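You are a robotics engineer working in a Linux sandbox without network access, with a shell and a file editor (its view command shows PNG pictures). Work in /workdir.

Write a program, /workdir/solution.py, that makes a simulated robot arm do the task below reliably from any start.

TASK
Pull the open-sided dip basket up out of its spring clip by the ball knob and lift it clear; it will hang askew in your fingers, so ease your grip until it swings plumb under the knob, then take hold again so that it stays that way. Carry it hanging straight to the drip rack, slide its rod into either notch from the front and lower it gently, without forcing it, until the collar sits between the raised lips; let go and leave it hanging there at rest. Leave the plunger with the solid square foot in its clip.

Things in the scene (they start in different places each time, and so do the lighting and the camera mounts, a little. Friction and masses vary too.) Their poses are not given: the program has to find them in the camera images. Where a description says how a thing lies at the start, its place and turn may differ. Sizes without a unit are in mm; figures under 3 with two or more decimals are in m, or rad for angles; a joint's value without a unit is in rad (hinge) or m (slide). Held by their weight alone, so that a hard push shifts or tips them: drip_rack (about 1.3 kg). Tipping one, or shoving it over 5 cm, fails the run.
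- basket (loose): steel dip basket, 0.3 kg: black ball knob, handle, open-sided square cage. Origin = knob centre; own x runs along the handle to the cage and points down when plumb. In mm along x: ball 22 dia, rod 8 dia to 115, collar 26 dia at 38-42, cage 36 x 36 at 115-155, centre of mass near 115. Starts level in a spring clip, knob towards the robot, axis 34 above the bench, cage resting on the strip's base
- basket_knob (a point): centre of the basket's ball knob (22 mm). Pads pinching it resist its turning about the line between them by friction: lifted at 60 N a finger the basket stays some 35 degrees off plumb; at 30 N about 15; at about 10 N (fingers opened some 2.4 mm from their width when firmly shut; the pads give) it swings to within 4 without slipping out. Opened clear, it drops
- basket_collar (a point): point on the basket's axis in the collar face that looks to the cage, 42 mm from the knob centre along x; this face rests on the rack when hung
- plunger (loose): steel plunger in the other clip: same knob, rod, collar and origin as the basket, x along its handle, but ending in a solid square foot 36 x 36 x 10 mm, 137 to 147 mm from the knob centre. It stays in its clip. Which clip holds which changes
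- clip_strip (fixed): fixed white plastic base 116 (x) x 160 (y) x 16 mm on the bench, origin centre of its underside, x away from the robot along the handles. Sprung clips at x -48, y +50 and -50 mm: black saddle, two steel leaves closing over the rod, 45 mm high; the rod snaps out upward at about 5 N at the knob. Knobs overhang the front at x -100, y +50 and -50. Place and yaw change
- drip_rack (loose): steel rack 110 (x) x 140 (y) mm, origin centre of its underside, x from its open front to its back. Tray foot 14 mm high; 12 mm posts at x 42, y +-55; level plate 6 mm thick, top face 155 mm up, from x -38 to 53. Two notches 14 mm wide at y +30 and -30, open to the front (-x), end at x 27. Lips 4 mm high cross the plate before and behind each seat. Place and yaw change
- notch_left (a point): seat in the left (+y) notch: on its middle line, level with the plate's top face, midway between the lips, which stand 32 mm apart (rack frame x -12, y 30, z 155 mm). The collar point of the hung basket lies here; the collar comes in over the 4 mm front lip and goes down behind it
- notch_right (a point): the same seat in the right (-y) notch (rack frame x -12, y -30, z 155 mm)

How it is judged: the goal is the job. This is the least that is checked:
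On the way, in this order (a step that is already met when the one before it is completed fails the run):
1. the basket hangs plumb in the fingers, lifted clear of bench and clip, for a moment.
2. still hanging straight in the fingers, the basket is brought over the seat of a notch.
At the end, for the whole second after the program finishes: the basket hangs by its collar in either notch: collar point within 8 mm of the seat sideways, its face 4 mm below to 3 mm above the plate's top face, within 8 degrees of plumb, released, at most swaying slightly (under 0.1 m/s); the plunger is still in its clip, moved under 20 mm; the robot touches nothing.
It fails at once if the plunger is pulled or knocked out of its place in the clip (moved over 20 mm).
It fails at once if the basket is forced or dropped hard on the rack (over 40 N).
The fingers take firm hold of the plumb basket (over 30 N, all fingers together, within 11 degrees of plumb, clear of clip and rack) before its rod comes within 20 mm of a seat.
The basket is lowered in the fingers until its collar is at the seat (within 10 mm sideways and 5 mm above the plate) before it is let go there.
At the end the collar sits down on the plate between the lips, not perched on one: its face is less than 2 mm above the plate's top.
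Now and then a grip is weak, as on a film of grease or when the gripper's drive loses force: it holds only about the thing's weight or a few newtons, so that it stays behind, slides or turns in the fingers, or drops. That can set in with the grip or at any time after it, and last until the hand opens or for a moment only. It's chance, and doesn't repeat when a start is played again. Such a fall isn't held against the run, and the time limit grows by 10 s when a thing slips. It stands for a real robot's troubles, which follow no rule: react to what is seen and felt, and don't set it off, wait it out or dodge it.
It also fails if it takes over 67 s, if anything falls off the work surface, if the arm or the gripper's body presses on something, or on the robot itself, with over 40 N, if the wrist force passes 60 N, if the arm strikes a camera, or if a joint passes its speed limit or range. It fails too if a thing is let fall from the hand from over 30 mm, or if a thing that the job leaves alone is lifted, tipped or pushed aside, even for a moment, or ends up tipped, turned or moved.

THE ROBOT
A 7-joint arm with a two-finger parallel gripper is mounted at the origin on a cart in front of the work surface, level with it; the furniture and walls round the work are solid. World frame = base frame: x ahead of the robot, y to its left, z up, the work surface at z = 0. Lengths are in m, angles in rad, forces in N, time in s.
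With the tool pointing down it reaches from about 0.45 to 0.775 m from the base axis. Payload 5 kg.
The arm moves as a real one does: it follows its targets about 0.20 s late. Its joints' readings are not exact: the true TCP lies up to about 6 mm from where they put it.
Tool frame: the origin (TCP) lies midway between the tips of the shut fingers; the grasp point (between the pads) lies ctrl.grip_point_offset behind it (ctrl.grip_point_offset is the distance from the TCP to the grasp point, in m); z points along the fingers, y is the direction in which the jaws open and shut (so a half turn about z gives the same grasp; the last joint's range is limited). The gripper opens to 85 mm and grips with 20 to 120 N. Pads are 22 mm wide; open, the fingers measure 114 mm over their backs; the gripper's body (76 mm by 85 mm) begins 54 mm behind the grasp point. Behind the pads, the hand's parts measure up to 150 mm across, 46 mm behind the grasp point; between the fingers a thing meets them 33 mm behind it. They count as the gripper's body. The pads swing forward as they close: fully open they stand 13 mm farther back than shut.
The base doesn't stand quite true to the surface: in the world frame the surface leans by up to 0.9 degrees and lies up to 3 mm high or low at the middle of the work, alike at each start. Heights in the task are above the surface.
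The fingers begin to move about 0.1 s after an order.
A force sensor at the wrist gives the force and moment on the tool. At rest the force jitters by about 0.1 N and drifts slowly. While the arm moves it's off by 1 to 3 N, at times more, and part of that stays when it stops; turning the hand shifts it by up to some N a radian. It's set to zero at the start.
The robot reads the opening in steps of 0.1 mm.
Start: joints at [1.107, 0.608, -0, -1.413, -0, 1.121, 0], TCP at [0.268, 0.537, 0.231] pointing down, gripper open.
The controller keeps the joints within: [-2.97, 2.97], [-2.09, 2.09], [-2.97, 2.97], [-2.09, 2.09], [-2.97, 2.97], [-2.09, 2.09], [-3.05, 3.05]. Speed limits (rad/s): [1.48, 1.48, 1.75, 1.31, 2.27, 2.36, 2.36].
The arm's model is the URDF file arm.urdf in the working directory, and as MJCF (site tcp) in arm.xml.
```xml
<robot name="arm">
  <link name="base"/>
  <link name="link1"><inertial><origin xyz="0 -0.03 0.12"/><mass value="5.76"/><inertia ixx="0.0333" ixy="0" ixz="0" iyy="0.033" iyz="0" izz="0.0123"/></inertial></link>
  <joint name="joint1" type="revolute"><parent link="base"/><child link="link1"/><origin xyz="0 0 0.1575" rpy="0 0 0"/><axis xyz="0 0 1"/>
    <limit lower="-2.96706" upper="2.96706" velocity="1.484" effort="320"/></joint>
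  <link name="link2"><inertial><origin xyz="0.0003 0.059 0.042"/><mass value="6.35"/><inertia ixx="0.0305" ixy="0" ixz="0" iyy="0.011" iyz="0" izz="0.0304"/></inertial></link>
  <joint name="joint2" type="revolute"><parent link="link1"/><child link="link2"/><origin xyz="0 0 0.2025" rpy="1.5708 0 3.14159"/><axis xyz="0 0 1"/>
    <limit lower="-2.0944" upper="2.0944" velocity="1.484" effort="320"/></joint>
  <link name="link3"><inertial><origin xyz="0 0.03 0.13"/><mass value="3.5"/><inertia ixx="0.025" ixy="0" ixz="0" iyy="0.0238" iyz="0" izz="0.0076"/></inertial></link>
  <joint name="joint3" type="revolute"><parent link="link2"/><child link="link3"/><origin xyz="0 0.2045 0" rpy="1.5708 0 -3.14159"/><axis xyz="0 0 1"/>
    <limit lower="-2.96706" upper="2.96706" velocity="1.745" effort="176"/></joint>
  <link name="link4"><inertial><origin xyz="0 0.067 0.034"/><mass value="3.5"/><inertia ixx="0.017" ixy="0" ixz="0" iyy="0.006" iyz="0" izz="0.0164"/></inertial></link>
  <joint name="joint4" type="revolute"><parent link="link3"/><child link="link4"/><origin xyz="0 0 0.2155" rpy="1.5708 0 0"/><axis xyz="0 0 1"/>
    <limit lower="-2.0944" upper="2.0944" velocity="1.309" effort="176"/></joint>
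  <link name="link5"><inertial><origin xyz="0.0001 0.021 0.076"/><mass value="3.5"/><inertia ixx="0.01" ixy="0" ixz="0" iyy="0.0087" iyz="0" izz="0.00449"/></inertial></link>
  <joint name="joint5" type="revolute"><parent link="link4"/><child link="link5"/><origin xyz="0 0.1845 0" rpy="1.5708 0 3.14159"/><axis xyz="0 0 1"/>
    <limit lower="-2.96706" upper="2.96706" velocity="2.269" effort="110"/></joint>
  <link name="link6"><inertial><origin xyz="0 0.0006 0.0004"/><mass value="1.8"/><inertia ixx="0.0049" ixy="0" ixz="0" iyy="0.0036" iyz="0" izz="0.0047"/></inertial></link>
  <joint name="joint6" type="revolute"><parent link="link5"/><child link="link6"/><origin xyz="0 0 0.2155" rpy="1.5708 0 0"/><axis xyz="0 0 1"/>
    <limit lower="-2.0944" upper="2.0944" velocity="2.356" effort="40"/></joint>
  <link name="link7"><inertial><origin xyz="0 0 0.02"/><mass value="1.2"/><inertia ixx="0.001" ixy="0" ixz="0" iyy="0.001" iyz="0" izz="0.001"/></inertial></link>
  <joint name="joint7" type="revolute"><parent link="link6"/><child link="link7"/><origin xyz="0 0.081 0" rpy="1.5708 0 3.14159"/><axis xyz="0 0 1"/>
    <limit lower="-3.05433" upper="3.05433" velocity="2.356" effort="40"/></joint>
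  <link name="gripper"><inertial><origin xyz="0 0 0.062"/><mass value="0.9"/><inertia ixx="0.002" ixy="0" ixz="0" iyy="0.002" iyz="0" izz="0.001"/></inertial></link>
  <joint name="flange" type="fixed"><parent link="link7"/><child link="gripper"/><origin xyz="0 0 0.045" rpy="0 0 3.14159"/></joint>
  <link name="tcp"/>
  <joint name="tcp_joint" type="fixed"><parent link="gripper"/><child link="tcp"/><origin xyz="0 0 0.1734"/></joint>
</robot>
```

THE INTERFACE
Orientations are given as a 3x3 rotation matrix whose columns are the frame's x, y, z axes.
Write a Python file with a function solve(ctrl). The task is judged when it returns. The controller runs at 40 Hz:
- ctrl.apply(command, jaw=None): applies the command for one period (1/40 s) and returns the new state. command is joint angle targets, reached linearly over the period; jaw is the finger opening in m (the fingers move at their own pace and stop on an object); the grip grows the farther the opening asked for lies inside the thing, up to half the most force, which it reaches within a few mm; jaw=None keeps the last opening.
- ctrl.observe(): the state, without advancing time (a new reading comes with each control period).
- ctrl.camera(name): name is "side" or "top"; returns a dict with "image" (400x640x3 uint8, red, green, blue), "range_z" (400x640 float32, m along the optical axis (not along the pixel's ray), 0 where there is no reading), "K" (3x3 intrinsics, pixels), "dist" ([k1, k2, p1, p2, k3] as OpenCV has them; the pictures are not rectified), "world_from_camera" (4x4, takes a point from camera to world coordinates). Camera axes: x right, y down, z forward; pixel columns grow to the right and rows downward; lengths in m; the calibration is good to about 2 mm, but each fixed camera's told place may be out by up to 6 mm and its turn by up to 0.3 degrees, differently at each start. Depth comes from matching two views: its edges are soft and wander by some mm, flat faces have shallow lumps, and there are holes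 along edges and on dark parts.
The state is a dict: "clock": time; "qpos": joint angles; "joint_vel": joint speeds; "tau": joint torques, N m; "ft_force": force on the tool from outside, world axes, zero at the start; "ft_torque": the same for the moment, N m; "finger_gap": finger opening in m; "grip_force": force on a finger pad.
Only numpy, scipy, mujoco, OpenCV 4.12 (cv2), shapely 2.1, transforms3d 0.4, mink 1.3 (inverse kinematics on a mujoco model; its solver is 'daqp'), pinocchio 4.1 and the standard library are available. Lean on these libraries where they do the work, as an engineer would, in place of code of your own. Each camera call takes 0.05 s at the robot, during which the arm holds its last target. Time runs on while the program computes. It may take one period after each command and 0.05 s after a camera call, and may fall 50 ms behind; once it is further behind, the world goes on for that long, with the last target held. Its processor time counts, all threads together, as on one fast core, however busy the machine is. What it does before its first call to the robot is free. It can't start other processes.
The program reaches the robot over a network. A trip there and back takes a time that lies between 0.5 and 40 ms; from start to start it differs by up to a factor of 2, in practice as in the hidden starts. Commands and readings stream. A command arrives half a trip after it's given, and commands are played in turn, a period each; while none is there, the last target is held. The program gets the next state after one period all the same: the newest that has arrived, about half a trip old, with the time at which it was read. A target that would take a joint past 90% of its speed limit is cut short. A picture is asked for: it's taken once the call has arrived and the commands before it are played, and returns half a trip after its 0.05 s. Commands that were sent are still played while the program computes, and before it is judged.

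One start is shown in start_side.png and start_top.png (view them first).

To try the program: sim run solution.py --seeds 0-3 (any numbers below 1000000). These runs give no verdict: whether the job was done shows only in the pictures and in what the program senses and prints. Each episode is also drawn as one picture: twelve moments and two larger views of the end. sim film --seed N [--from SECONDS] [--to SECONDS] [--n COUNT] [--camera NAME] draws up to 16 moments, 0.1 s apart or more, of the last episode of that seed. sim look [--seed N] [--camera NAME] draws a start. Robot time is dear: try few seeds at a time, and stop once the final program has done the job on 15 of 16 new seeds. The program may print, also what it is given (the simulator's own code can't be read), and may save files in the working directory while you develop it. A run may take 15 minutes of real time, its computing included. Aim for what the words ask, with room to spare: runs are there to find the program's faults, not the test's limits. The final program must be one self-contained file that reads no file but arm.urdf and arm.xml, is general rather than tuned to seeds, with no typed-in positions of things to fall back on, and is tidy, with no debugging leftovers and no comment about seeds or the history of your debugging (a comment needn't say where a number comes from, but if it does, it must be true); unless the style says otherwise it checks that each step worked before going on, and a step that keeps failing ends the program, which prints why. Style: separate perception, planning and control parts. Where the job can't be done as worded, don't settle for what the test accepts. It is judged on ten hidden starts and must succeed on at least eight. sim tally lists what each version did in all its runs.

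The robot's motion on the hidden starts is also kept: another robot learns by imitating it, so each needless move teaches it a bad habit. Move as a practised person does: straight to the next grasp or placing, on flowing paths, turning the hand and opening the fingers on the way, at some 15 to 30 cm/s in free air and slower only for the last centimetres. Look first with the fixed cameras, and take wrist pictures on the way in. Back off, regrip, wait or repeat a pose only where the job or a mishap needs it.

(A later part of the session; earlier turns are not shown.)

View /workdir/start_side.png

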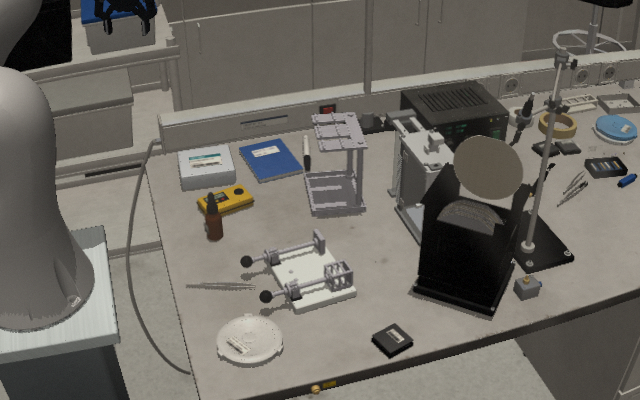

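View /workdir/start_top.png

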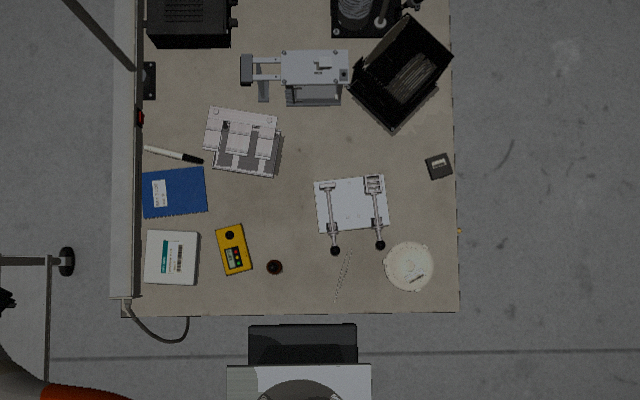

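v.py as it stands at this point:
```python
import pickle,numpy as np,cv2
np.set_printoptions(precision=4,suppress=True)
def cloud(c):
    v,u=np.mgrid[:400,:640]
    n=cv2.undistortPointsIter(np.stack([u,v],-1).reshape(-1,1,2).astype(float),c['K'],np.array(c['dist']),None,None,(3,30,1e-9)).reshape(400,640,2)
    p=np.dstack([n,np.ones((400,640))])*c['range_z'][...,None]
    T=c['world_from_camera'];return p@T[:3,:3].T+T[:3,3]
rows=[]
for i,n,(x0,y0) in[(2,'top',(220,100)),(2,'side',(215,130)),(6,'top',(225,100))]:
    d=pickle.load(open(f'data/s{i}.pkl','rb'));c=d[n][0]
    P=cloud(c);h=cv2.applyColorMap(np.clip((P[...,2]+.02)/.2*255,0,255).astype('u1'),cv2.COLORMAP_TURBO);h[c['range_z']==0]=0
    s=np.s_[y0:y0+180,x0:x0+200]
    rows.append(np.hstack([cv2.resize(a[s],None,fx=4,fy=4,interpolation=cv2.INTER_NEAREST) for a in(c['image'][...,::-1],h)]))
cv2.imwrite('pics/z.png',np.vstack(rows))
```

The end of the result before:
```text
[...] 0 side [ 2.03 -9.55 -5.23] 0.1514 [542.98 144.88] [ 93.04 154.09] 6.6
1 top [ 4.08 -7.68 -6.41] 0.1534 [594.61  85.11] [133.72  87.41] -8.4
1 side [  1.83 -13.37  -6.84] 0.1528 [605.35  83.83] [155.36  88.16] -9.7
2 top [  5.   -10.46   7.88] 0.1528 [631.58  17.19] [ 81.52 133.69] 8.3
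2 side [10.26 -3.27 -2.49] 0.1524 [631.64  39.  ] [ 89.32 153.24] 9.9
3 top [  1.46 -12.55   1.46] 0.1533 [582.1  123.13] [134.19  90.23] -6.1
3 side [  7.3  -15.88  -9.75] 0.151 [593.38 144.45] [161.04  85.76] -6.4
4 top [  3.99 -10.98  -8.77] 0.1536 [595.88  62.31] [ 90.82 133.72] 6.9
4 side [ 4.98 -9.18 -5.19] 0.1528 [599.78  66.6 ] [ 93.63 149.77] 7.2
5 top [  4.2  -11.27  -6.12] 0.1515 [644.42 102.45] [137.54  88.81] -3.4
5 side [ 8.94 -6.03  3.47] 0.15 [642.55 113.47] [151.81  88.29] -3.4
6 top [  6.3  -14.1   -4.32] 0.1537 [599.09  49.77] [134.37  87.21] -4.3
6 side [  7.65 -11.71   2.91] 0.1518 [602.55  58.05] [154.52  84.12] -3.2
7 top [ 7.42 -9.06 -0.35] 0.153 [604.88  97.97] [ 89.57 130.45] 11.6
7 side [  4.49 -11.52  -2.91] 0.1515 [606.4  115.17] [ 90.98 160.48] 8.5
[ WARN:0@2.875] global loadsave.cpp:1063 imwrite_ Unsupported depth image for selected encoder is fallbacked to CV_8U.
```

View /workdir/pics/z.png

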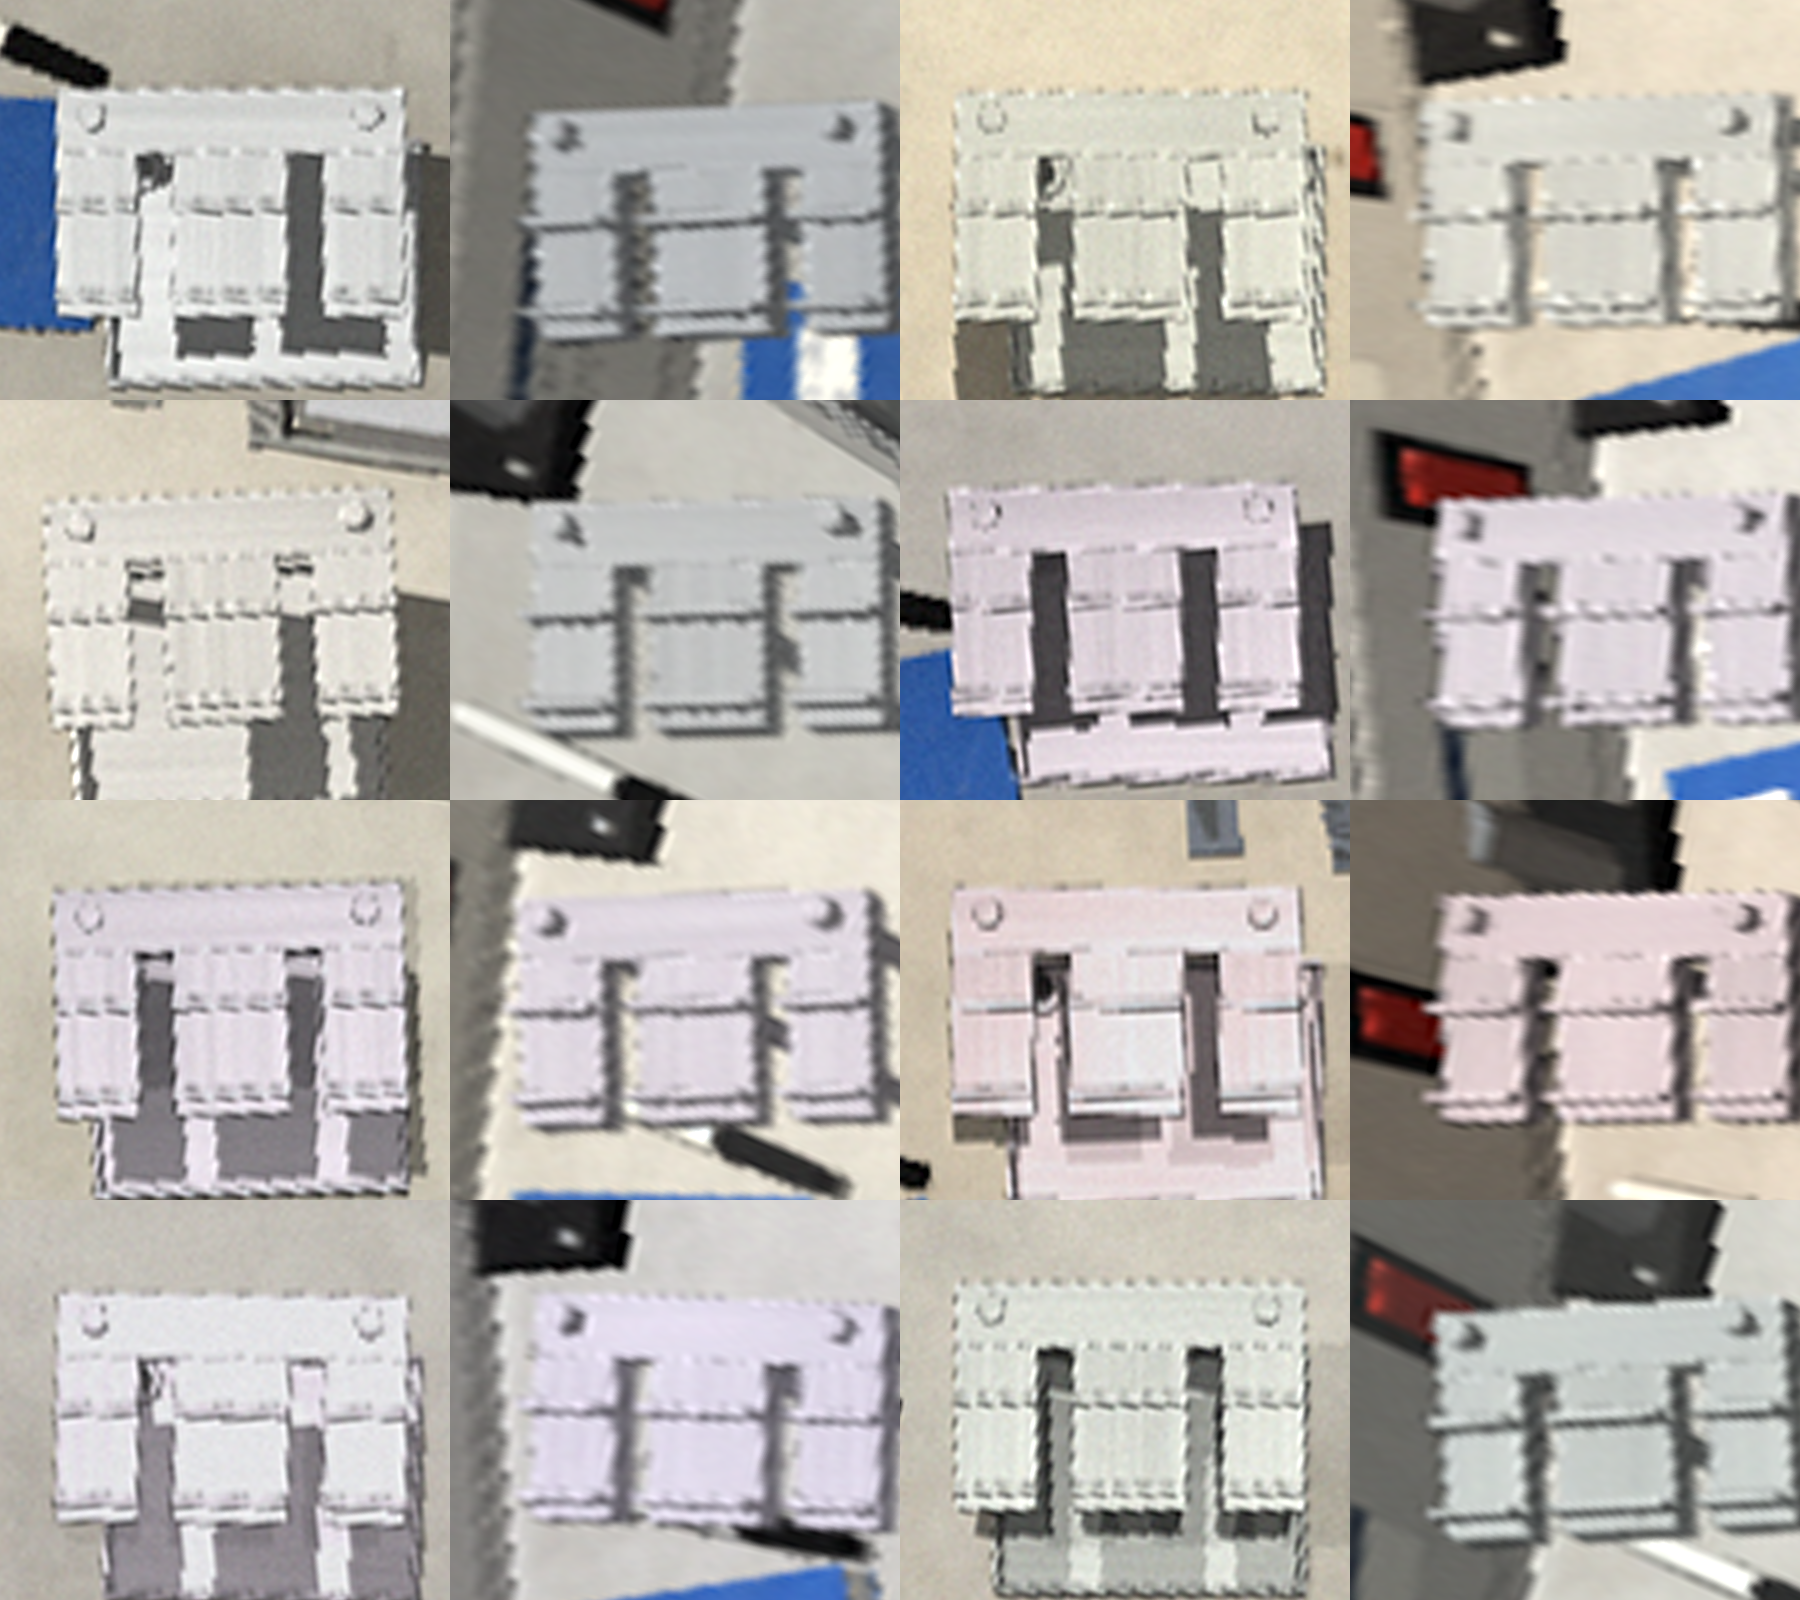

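```bash
cd /workdir; cat > perc.py <<'E'
"""Take the dip basket from its clip, let it swing plumb and hang it on the drip rack."""
import itertools
import os
from dataclasses import dataclass

import cv2
import mink
import mujoco
import numpy as np
from scipy import ndimage
from scipy.interpolate import BSpline
from scipy.optimize import least_squares
from scipy.spatial.transform import Rotation

cv2.setNumThreads(1)

# Sizes of the things, in m.
KNOB_RADIUS = 0.011
ROD_RADIUS = 0.004
COLLAR_DROP = 0.042
CAGE_START = 0.115
BASKET_LENGTH = 0.155
STRIP_KNOBS = np.array([[-0.100, 0.050, 0.034], [-0.100, -0.050, 0.034]])
STRIP_OUTLINE = np.array([[-58, -80, 16], [58, -80, 16], [58, 80, 16], [-58, 80, 16]]) / 1000
PLATE_HEIGHT = 0.155
PLATE_FRONT, PLATE_BACK = -0.038, 0.053
PLATE_OUTLINE = np.array([[x, y, 155] for x, y in [
    (-38, -70), (53, -70), (53, 70), (-38, 70), (-38, 37), (27, 37), (27, 23),
    (-38, 23), (-38, -23), (27, -23), (27, -37), (-38, -37)]]) / 1000
SEATS = np.array([[-0.012, 0.030, PLATE_HEIGHT], [-0.012, -0.030, PLATE_HEIGHT]])
UP = np.array([0.0, 0.0, 1.0])


class Failure(Exception):
    """The job cannot go on; the message says why."""


def unit(v):
    return v / np.linalg.norm(v, axis=-1, keepdims=True)


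def heading(yaw):
    return np.array([np.cos(yaw), np.sin(yaw), 0.0])


def across(yaw):
    return heading(yaw + np.pi / 2)


# ----------------------------------------------------------------------------
# Perception
# ----------------------------------------------------------------------------

@dataclass
class View:
    """A picture and the camera that took it."""
    image: np.ndarray
    depth: np.ndarray
    K: np.ndarray
    dist: np.ndarray
    rotation: np.ndarray
    origin: np.ndarray

    @classmethod
    def of(cls, shot):
        pose = np.asarray(shot["world_from_camera"], float)
        return cls(shot["image"].astype(np.float32), shot["range_z"], np.asarray(shot["K"], float),
                   np.asarray(shot["dist"], float), pose[:3, :3], pose[:3, 3])

    def corrected(self, turn, shift):
        return View(self.image, self.depth, self.K, self.dist,
                    cv2.Rodrigues(turn)[0] @ self.rotation, self.origin + shift)

    def showing(self, shot):
        """A new picture from the same camera, with the corrected mount kept."""
        return View(shot["image"].astype(np.float32), shot["range_z"], self.K, self.dist,
                    self.rotation, self.origin)

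    def project(self, points):
        local = (np.reshape(points, (-1, 3)) - self.origin) @ self.rotation
        pixels = cv2.projectPoints(local, np.zeros(3), np.zeros(3), self.K, self.dist)[0]
        return pixels.reshape(np.shape(points)[:-1] + (2,))

    def rays(self, pixels):
        """World directions through the pixels, scaled to unit depth."""
        flat = np.asarray(pixels, float).reshape(-1, 1, 2)
        xy = cv2.undistortPointsIter(flat, self.K, self.dist, None, None,
                                     (cv2.TERM_CRITERIA_COUNT, 10, 0)).reshape(-1, 2)
        return (np.c_[xy, np.ones(len(xy))] @ self.rotation.T).reshape(np.shape(pixels)[:-1] + (3,))

    def cloud(self):
        """The world point of each pixel, NaN where there is no reading."""
        rows, cols = np.indices(self.depth.shape)
        depth = np.where(self.depth > 0, self.depth, np.nan)
        return self.origin + self.rays(np.dstack([cols, rows])) * depth[..., None]

    def pixels_per_m(self, point):
        return self.K[0, 0] / ((point - self.origin) @ self.rotation[:, 2])

    def colours(self, pixels):
        """Interpolated colours on a two-dimensional array of pixels."""
        return cv2.remap(self.image, pixels.astype(np.float32), None, cv2.INTER_LINEAR,
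                         borderMode=cv2.BORDER_REPLICATE)


@dataclass
class Bench:
    """The work surface, z = plane . (x, y, 1)."""
    plane: np.ndarray

    def height_of(self, points):
        return points[..., 2] - points[..., :2] @ self.plane[:2] - self.plane[2]

    def meet(self, view, pixel, height):
        """Where a pixel's ray is at the given height above the surface."""
        ray = view.rays(pixel)
        descent = ray[2] - ray[:2] @ self.plane[:2]
        return view.origin + ray * (height - self.height_of(view.origin)) / descent

    def place(self, pose, points):
        """World places of the points of a thing that stands at pose (x, y, yaw)."""
        x, y, yaw = pose
        slope_x, slope_y, level = self.plane
        lean = np.array([[1, 0, -slope_x], [0, 1, -slope_y], [slope_x, slope_y, 1]])
        axes = lean @ np.column_stack([heading(yaw), across(yaw), UP])
        return points @ axes.T + [x, y, slope_x * x + slope_y * y + level]


def in_reach(points):
    radius = np.hypot(points[..., 0], points[..., 1])
    return (radius > 0.33) & (radius < 0.85) & (points[..., 0] > np.abs(points[..., 1]))


def fit_bench(cloud):
    points = cloud[::3, ::3]
    points = points[in_reach(points) & (np.abs(points[..., 2]) < 0.03)]
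    if len(points) < 500:
        raise Failure("the work surface is not in view")
    design = np.c_[points[:, :2], np.ones(len(points))]
    plane = np.array([0, 0, np.median(points[:, 2])])
    for band in (0.012, 0.008, 0.006, 0.006):
        near = np.abs(design @ plane - points[:, 2]) < band
        plane = np.linalg.lstsq(design[near], points[near, 2], rcond=None)[0]
    return Bench(plane)


def edge_offsets(profiles, steps, sign=0):
    """Place and strength of the sharpest colour change along each profile.

    A sign of +1 or -1 admits only changes to brighter or to darker.
    """
    slope = ndimage.gaussian_filter1d(profiles, 0.4 / (steps[1] - steps[0]), axis=1, order=1,
                                      mode="nearest")
    strength = np.linalg.norm(slope, axis=2) * (np.reshape(sign, (-1, 1)) * slope.sum(axis=2) >= 0)
    peak = strength.max(axis=1, keepdims=True)
    weight = np.clip(strength - 0.5 * peak, 0, None)
    weight *= np.abs(steps - steps[strength.argmax(axis=1), None]) < 1.2
    return weight @ steps / (weight.sum(axis=1) + 1e-9), peak[:, 0]


def fit_disc(view, centre, radius):
    """Centre of a dark disc of known radius, and the share of its rim that is seen."""
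    angles = np.linspace(0, 2 * np.pi, 40, endpoint=False)
    spokes = np.c_[np.cos(angles), np.sin(angles)]
    steps = np.arange(-2.5, 2.6, 0.25)
    for _ in range(3):
        profiles = view.colours(centre + spokes[:, None] * (radius + steps)[:, None])
        profiles = np.minimum(profiles, profiles[:, -5:-4] + 1)
        misfit, _ = edge_offsets(profiles, steps, sign=1)
        fit = least_squares(lambda shift: spokes @ shift - misfit, np.zeros(2), lambda _: spokes.copy(),
                            loss="cauchy", f_scale=0.4)
        centre = centre + fit.x
    inside = np.median(view.colours(centre + 0.6 * radius * spokes[None]).max(axis=2))
    outside = view.colours(centre + (radius + 1.5) * spokes[None]).max(axis=2)[0]
    return centre, np.mean((np.abs(fit.fun) < 0.7) & (outside > 1.5 * inside + 3))


def find_knobs(view, bench, height):
    """Pixel centres of the black discs that could be knobs at about this height."""
    value = cv2.GaussianBlur(view.image.max(axis=2), (0, 0), 0.7)
    around = cv2.morphologyEx(value, cv2.MORPH_CLOSE, np.ones((19, 19), np.uint8))
    dark = ndimage.binary_fill_holes(value < 0.42 * around)
    inset = cv2.distanceTransform(dark.astype(np.uint8), cv2.DIST_L2, 5)
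    score = cv2.GaussianBlur(1 - value / (around + 1), (0, 0), 2.5)
    found = []
    for row, col in np.argwhere((score == cv2.dilate(score, np.ones((9, 9)))) & (inset > 2.5)):
        pixel = np.array([col, row], float)
        point = bench.meet(view, pixel, height)
        if in_reach(point):
            centre, seen = fit_disc(view, pixel, KNOB_RADIUS * view.pixels_per_m(point))
            if seen > 0.55:
                found.append(centre)
    return found


def triangulate(views, pixels):
    """The point nearest to two pixels' rays, and by how much the rays miss each other."""
    first, second = (view.rays(pixel) for view, pixel in zip(views, pixels))
    a, b = np.linalg.lstsq(np.c_[first, -second], views[1].origin - views[0].origin, rcond=None)[0]
    p, q = views[0].origin + a * first, views[1].origin + b * second
    return (p + q) / 2, np.linalg.norm(p - q)


def find_strip(views, benches, cloud):
    """Rough pose of the clip strip, and its two knobs' pixels in the top and side views."""
    height = STRIP_KNOBS[0, 2]
    spacing = np.linalg.norm(STRIP_KNOBS[0] - STRIP_KNOBS[1])
    top, side = ([(pixel, bench.meet(view, pixel, height)) for pixel in find_knobs(view, bench, height)]
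                 for view, bench in zip(views, benches))
    base = np.array([[x, y, 0.016] for x in np.linspace(-0.04, 0.04, 9) for y in (-0.015, 0, 0.015)])
    options = []
    for (left_pixel, left), (right_pixel, right) in itertools.permutations(top, 2):
        span = left - right
        if abs(np.linalg.norm(span) - spacing) > 0.006 or span[1] < 0:
            continue
        yaw = np.arctan2(-span[0], span[1])
        pose = np.r_[((left + right) / 2 - STRIP_KNOBS[0, 0] * heading(yaw))[:2], yaw]
        base_error = abs(np.nanmedian(heights_at(views[0], benches[0], cloud, pose, base)) - 0.016)
        for (pixel_a, a), (pixel_b, b) in itertools.permutations(side, 2):
            mismatch = np.linalg.norm(a - b - span)
            if np.linalg.norm(a - left) < 0.045 and mismatch < 0.010 and base_error < 0.009:
                options.append((mismatch + base_error, pose,
                                np.array([[left_pixel, right_pixel], [pixel_a, pixel_b]])))
    if not options:
        raise Failure("the two knobs on the clip strip were not found")
    return min(options, key=lambda option: option[0])[1:]


def heights_at(view, bench, cloud, pose, points):
    """Measured heights where the points of a thing at this pose would be seen."""
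    cols, rows = np.rint(view.project(bench.place(pose, points))).astype(int).T
    return bench.height_of(cloud[rows.clip(0, cloud.shape[0] - 1), cols.clip(0, cloud.shape[1] - 1)])


def find_basket_clip(views, benches, clouds, strip):
    """Which clip holds the basket: its cage stands tall where the plunger has only its rod."""
    cage = np.array([[x, y, 0.012] for x in np.linspace(0.114, 0.128, 8)
                     for y in (-0.016, -0.013, -0.010, 0.010, 0.013, 0.016)])
    left, right = (np.nanmean(heights_at(views[0], benches[0], clouds[0], strip, knob + cage))
                   for knob in STRIP_KNOBS)
    print('cage',left,right) #DBG
    if not abs(left - right) > 0.004:
        raise Failure("the basket cannot be told from the plunger")
    return 0 if left > right else 1


def find_rack(bench, cloud):
    """Rough pose of the rack, from the patch at the plate's height that has its notched shape."""
    level = in_reach(cloud) & (np.abs(bench.height_of(cloud) - PLATE_HEIGHT) < 0.015)
    labels, count = ndimage.label(level)
    drawing = cv2.fillPoly(np.zeros((241, 241), np.uint8),
                           [np.rint(PLATE_OUTLINE[:, 1::-1] * 1000 + 120).astype(np.int32)], 1)
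    centroid = (np.array(ndimage.center_of_mass(drawing)) - 120) / 1000
    beyond = ndimage.distance_transform_edt(~ndimage.binary_erosion(drawing, iterations=3))

    def overhang(pose, points):
        local = (points - pose[:2]) @ np.c_[heading(pose[2]), across(pose[2])][:2]
        return ndimage.map_coordinates(beyond, local.T * 1000 + 120, order=1, mode="nearest")

    options = []
    for label in np.flatnonzero(np.bincount(labels.ravel())[1:] > 1000) + 1:
        points = cloud[labels == label][::2, :2]
        _, size, angle = cv2.minAreaRect((points * 1000).astype(np.float32))
        if np.abs(np.sort(size) / 1000 - np.ptp(PLATE_OUTLINE, axis=0)[:2]).max() > 0.025:
            continue
        for yaw in np.radians((angle + np.array([0, 90]) + 90) % 180 - 90):
            start = np.r_[points.mean(axis=0) - centroid[0] * heading(yaw)[:2], yaw]
            fit = least_squares(overhang, start, args=(points,), x_scale=[0.001, 0.001, 0.02], max_nfev=20)
            options.append((fit.cost / len(points), fit.x))
    if not options:
        raise Failure("the drip rack was not found")
    return min(options, key=lambda option: option[0])[1]


def outline_pieces(outline, length=0.016):
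    """Short pieces of an anticlockwise outline: points along each, and its outward normal."""
    pieces, normals = [], []
    for start, end in zip(outline, np.roll(outline, -1, axis=0)):
        along = unit(end - start)
        count = max(1, round(np.linalg.norm(end - start) / length))
        pieces.extend(np.linspace(start + 0.002 * along, end - 0.002 * along, 8 * count).reshape(count, 8, 3))
        normals.extend([np.cross(along, UP)] * count)
    return np.array(pieces), np.array(normals)


def match_outline(view, bench, pose, outline, reach):
    """Colour edges within reach pixels of a top face's outline: model points, pixels, normals."""
    pieces, outward = outline_pieces(outline)
    middles = pieces.mean(axis=1)
    pixels = view.project(bench.place(pose, pieces))
    tangents = unit(pixels[:, -1] - pixels[:, 0])
    normals = np.c_[-tangents[:, 1], tangents[:, 0]]
    steps = np.arange(-reach, reach + 0.1, 0.25)
    grid = pixels[:, :, None] + normals[:, None, None] * steps[:, None]
    profiles = view.colours(grid.reshape(-1, len(steps), 2)).reshape(grid.shape[:3] + (3,)).mean(axis=1)
    # Where a side face shows, it is darker than the top face.
    centres = bench.place(pose, middles)
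    facing = np.sum((bench.place(pose, middles + outward) - centres) * unit(view.origin - centres), axis=1)
    offsets, strength = edge_offsets(profiles, steps, sign=-1.0 * (facing > 0.2))
    clear = (strength > 1.0) & (np.abs(offsets) < reach - 0.5)
    return middles[clear], (pixels.mean(axis=1) + normals * offsets[:, None])[clear], normals[clear]


@dataclass
class Scene:
    """What the two cameras agree on. Poses are (x, y, yaw) on the bench."""
    top: View
    side: View
    bench: Bench
    strip: np.ndarray
    rack: np.ndarray
    knob: np.ndarray
    plunger_knob: np.ndarray
    obstacles: np.ndarray


def survey(top, side):
    """Find strip and rack, then fit them, the bench and both camera mounts to the pictures."""
    views = (top, side)
    clouds = [view.cloud() for view in views]
    benches = [fit_bench(cloud) for cloud in clouds]
    strip, knob_pixels = find_strip(views, benches, clouds[0])
    rack = find_rack(benches[0], clouds[0])
    clip = find_basket_clip(views, benches, clouds, strip)
    middle = np.r_[(strip[:2] + rack[:2]) / 2, 0]

    def unpack(x):
        cameras = [view.corrected(mount[:3], mount[3:]) for view, mount in zip(views, x[9:21].reshape(2, 6))]
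        bench = Bench(np.r_[x[6:8], x[8] - x[6:8] @ middle[:2]])
        knobs = bench.place(x[:3], STRIP_KNOBS + np.outer(x[21:], [1, 0, 0]))
        return cameras, bench, (x[:3], x[3:6]), knobs

    # Expected sizes of: bench lean and height, each camera's turn and shift, each knob's play in its clip.
    spread = np.r_[0.01, 0.01, 0.002, np.tile([0.0025] * 3 + [0.003] * 3, 2), 0.001, 0.001]

    def residuals(x, edges):
        cameras, bench, poses, knobs = unpack(x)
        parts = [x[6:] / spread, (x[:6] - np.r_[strip, rack]) / np.tile([0.02, 0.02, 0.05], 2)]
        for view, camera, seen, pixels in zip(views, cameras, benches, knob_pixels):
            parts.append((camera.project(knobs) - pixels).ravel() / 0.15)
            flat = seen.place(middle, np.array([[0, 0, 0], [1, 0, 0], [0, 1, 0]]))
            flat = bench.height_of((flat - view.origin) @ view.rotation @ camera.rotation.T + camera.origin)
            parts.append(np.r_[flat[0] / 0.005, (flat[1:] - flat[0]) / 0.002])
        if not edges:
            plate = PLATE_OUTLINE[:4]
            parts.append((cameras[0].project(bench.place(poses[1], plate))
                          - top.project(benches[0].place(rack, plate))).ravel())
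        for camera, thing, (points, pixels, normals) in edges:
            miss = np.sum((cameras[camera].project(bench.place(poses[thing], points)) - pixels) * normals, axis=1)
            parts.append(np.sign(miss) * np.sqrt(np.log1p((miss / 0.4) ** 2)))
        return np.concatenate(parts)

    x, edges = np.r_[strip, rack, benches[0].plane[:2], np.zeros(15)], []
    scale = np.r_[np.tile([0.003, 0.003, 0.01], 2), spread]
    for used, reach in (((), 0), ((0,), 3.5), ((0, 1), 3.0), ((0, 1), 2.0)):
        cameras, bench, poses, _ = unpack(x)
        edges = [(camera, thing, match_outline(cameras[camera], bench, poses[thing], outline, reach))
                 for camera in used for thing, outline in enumerate((STRIP_OUTLINE, PLATE_OUTLINE))]
        fit = least_squares(residuals, x, args=(edges,), x_scale=scale, ftol=1e-3, max_nfev=12)
        x = fit.x
    cameras, bench, poses, knobs = unpack(x)
    global DBG; DBG=(x,edges,fit) #DBG
    obstacles = clouds[0][in_reach(clouds[0])]
    obstacles[:, 2] = benches[0].height_of(obstacles)
    return Scene(*cameras, bench, *poses, knobs[clip], knobs[1 - clip], obstacles[obstacles[:, 2] > 0.012])
E
cat > t1.py <<'E'
import pickle,time,perc,sys
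from perc import *
np.set_printoptions(precision=1,suppress=True,linewidth=200)
tiles=[]
for i in range(8):
    d=pickle.load(open(f'data/s{i}.pkl','rb'))
    for k in range(3):
        t=time.process_time();s=survey(View.of(d['top'][k]),View.of(d['side'][k]));t=time.process_time()-t
        x,e,fit=perc.DBG
        print(i,round(t,2),(s.bench.place(s.rack,SEATS[1])-s.knob)*1e3,x*1e3,[len(a[2][0]) for a in e],round(fit.cost))
    row=[]
    for ci,v in enumerate((s.top,s.side)):
      for ti,(pose,o) in enumerate(((s.strip,STRIP_OUTLINE),(s.rack,PLATE_OUTLINE))):
        p=v.project(s.bench.place(pose,o));c=(p.min(0)+p.max(0))/2;o0=c-[60,50];Z=4
        im=cv2.warpAffine(v.image[...,::-1],np.array([[Z,0,-Z*o0[0]],[0,Z,-Z*o0[1]]]),(480,400),flags=cv2.INTER_CUBIC);im=np.clip(im*240/np.percentile(im,99),0,255).astype('u1')
        cv2.polylines(im,[((p-o0)*Z*16).astype('i4')],True,(0,0,255),1,cv2.LINE_AA,4)
        for q in e[ci*2+ti][2][1]:cv2.circle(im,tuple(np.rint((q-o0)*Z).astype(int)),2,(0,200,0),-1)
        cv2.circle(im,tuple(np.rint((v.project(s.knob)-o0)*Z).astype(int)),3,(0,255,255),-1)
        row.append(im)
    tiles.append(np.hstack(row))
cv2.imwrite('pics/z.png',np.vstack([tiles[i] for i in(0,1,2,4)]))
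E
OMP_NUM_THREADS=1 python t1.py
```

View /workdir/pics/z.png

```text
cage 0.01581841136384898 0.03560745306976095
0 0.99 [109.3 197.1 119.7] [ 529.8  -86.1 -390.6  535.3  133.4  144.2    0.2   -6.6   -3.3    2.3    0.4    1.4   -0.5    1.8    3.7    1.6   -1.4   -2.1    0.6   -1.9    3.7    0.     0.2] [32, 44, 31, 46] 54
cage 0.014728715316425828 0.03334801462036299
0 1.04 [109.4 197.  119.6] [ 529.6  -86.5 -392.   535.5  132.9  143.3    1.1   -7.6   -3.2    2.    -0.     1.    -1.1    2.     3.8    1.9   -0.6   -2.2    1.2   -2.1    3.4    0.     0.3] [33, 44, 31, 46] 56
cage 0.014546273011106265 0.03274940015553887
0 0.77 [109.4 196.9 119.7] [ 529.7  -86.4 -391.8  535.4  133.   143.7    0.6   -7.    -3.1    2.    -0.5    0.7   -1.6    2.     3.3    1.9   -0.    -2.2    1.7   -2.2    3.7   -0.1    0.2] [33, 43, 31, 46] 56
cage 0.01652375653013785 0.03237905824389507
1 0.66 [146.6 243.9 119.5] [ 513.8 -121.   201.7  589.8   81.  -141.8    4.4   -8.8   -2.9   -1.2   -0.7    0.     2.7   -0.8    4.3    3.2   -0.8    2.2   -2.9    1.     2.2   -0.4    0.7] [33, 44, 31, 43] 66
cage 0.015320024957778629 0.03160642022387261
1 0.64 [146.3 244.6 119.2] [ 513.3 -121.2  203.6  589.3   81.  -146.1    4.6  -10.    -3.4   -1.4    0.2   -0.     3.5   -0.7    6.3    3.1   -2.     2.9   -3.7    0.9    1.4   -0.2    0.8] [33, 43, 32, 44] 66
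cage 0.016638357988931884 0.03283698192391864
1 0.63 [146.4 244.3 119.5] [ 513.5 -120.7  202.3  589.6   81.6 -145.5    4.7   -8.9   -3.5   -1.1   -0.8   -1.     2.4   -0.5    5.8    3.2   -0.7    2.9   -2.5    0.7    2.1   -0.3    0.8] [33, 43, 32, 42] 64
cage 0.017562732347850805 0.03365026622068275
2 0.7 [206.  139.9 121.9] [493.3 -74.6 274.5 624.   21.1 188.1   8.9  -6.5  -1.7   2.7  -1.3  -0.5  -1.9   1.2   2.1  -0.7   2.   -1.    1.8  -1.3   1.7   0.1   0.1] [33, 44, 28, 41] 52
cage 0.019308812804707406 0.03308326253647658
2 0.67 [206.  139.9 122. ] [493.2 -74.9 274.6 623.9  20.7 188.8   9.4  -7.1  -1.5   2.4  -1.1  -0.4  -1.7   1.2   2.1  -0.6   1.8  -0.9   1.7  -1.4   1.4   0.2   0.2] [33, 43, 28, 39] 49
cage 0.017109822013981937 0.031703320863656195
2 0.64 [206.1 139.9 122. ] [493.5 -74.5 274.2 624.2  21.3 188.4   8.9  -5.7  -1.8   2.7  -1.3  -0.3  -1.8   1.2   2.3  -0.7   1.9  -1.2   1.7  -1.4   1.8   0.2   0.2] [33, 43, 28, 40] 49
cage 0.016960410418709944 0.03281723886323494
3 0.97 [ 79.3 269.2 118. ] [542.9 -71.7 557.4 579.8 130.2 -85.3   4.6 -12.6  -3.5   2.1  -1.6  -1.9   0.2   4.6   3.7   3.8   0.5   1.6  -0.5  -4.8   4.2   0.3   1.1] [33, 46, 31, 46] 60
cage 0.015240272619345177 0.033489380605896006
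3 0.97 [ 79.2 269.2 117.9] [543.1 -71.6 557.9 579.9 130.1 -86.8   3.9 -12.7  -3.6   2.4  -2.   -2.   -0.1   4.3   3.6   3.6   0.9   1.5  -0.   -4.4   4.5   0.3   1.2] [33, 46, 31, 46] 62
cage 0.01523637375564463 0.034378485462846754
3 0.97 [ 79.3 269.3 117.5] [542.7 -72.4 560.4 579.4 129.1 -84.7   2.2 -13.7  -3.4   1.7  -1.7  -1.9   0.    4.1   4.    3.7   0.6   1.5  -0.2  -4.2   3.7   0.4   1. ] [33, 46, 31, 46] 59
cage 0.03506008069975766 0.019448481687188032
4 0.88 [113.1  92.9 120.8] [ 535.9 -156.2 -490.8  592.1   58.5  151.8    4.9   -8.2   -4.2    1.1   -1.7    1.7    0.8   -1.4    7.8   -0.     0.5   -0.8   -1.     1.5    1.5   -0.2    0.5] [33, 44, 28, 39] 62
cage 0.03435656741050361 0.0200238174274778
4 0.84 [113.2  92.9 120.8] [ 536.2 -155.9 -491.3  592.5   58.7  150.9    4.8   -8.4   -4.4    1.3   -2.5    1.4   -0.1   -1.4    8.     0.     1.6   -1.1   -0.2    1.5    1.8   -0.2    0.5] [33, 44, 28, 39] 62
cage 0.03511605472283478 0.019202358370029624
4 0.87 [113.1  93.  120.8] [ 536.  -156.4 -491.4  592.    58.6  152.5    3.9   -7.3   -4.1    0.7   -1.6    1.9    0.9   -1.     8.     0.3    0.4   -0.9   -1.1    1.1    1.3   -0.2    0.5] [33, 44, 29, 40] 65
cage 0.017699712226649525 0.03373253489182205
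5 0.96 [199.5 177.4 121. ] [ 530.3  -69.1 -160.8  638.3  103.3  -46.4    6.5   -7.5   -2.7    1.    -1.2    1.    -1.3   -0.     6.6   -0.7    1.3   -1.9    1.2    0.    -0.5    0.4    1.1] [34, 44, 29, 45] 64
cage 0.019499542704349244 0.031143890894269253
5 0.96 [199.4 177.6 120.7] [ 530.1  -69.5 -160.6  638.2  102.8  -46.8    6.5   -8.8   -2.6    1.1   -0.6    1.6   -0.6   -0.6    6.6   -1.1    0.5   -2.     0.6    0.7   -0.7    0.5    1.3] [34, 44, 30, 45] 65
cage 0.017861269463398513 0.03153837518186448
5 0.98 [199.4 177.5 120.8] [ 530.3  -69.3 -160.5  638.2  103.1  -46.5    5.7   -7.4   -2.7    1.    -1.1    1.2   -1.2   -0.2    6.8   -0.9    1.    -2.     1.1    0.3   -0.7    0.4    1.1] [34, 44, 29, 45] 64
cage 0.03199743174758614 0.019601136215560925
6 0.75 [132.4 145.1 120.2] [ 544.1 -169.3    8.   591.2   52.4  -91.7    6.1  -11.2   -2.     2.7   -1.    -2.     0.5    2.7    3.4   -0.2    0.6    2.2   -0.6   -2.8    1.1   -0.3    0.3] [31, 46, 27, 45] 59
cage 0.033689729443736695 0.01581718292488586
6 0.69 [132.4 145.1 120. ] [ 544.2 -169.8    7.2  591.4   51.8  -93.     5.7  -12.3   -2.     2.5   -1.5   -1.9   -0.     2.5    3.4   -0.2    1.3    1.8   -0.1   -2.6    1.    -0.3    0.4] [32, 46, 27, 45] 59
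cage 0.03505380768090858 0.015444030074076071
6 0.69 [132.4 145.  120.1] [ 544.3 -169.2    7.6  591.3   52.4  -91.9    5.7  -11.2   -2.1    3.1   -1.2   -1.7    0.5    2.2    3.3   -0.6    0.7    1.9   -0.7   -2.3    1.5   -0.4    0.2] [32, 46, 27, 45] 59
cage 0.016746862675797895 0.03249009261290574
7 0.7 [186.3 221.4 120.1] [ 512.5 -122.5 -171.3  598.5   97.4  204.     5.2   -8.7   -2.6    0.8    1.7   -0.8   -0.6    2.3    5.4    0.9   -1.9    0.     0.7   -2.3    0.5   -0.1    0.5] [33, 46, 29, 43] 52
cage 0.017282747414263392 0.032761150397541274
7 0.83 [186.3 221.5 119.9] [ 512.4 -122.8 -171.1  598.5   97.1  203.9    5.5   -9.4   -2.6    0.8    2.1   -0.3   -0.1    2.     5.5    0.8   -2.4   -0.1    0.2   -2.1    0.3   -0.     0.4] [33, 46, 29, 43] 53
cage 0.015172977602598406 0.030988599171460997
7 0.78 [186.3 221.4 120.2] [ 512.8 -121.7 -170.4  598.8   98.1  204.1    6.2   -8.9   -3.     2.     2.    -0.2   -0.1    1.4    5.4    0.    -2.5   -0.     0.1   -1.4    1.3   -0.1    0.3] [33, 46, 28, 43] 51
```

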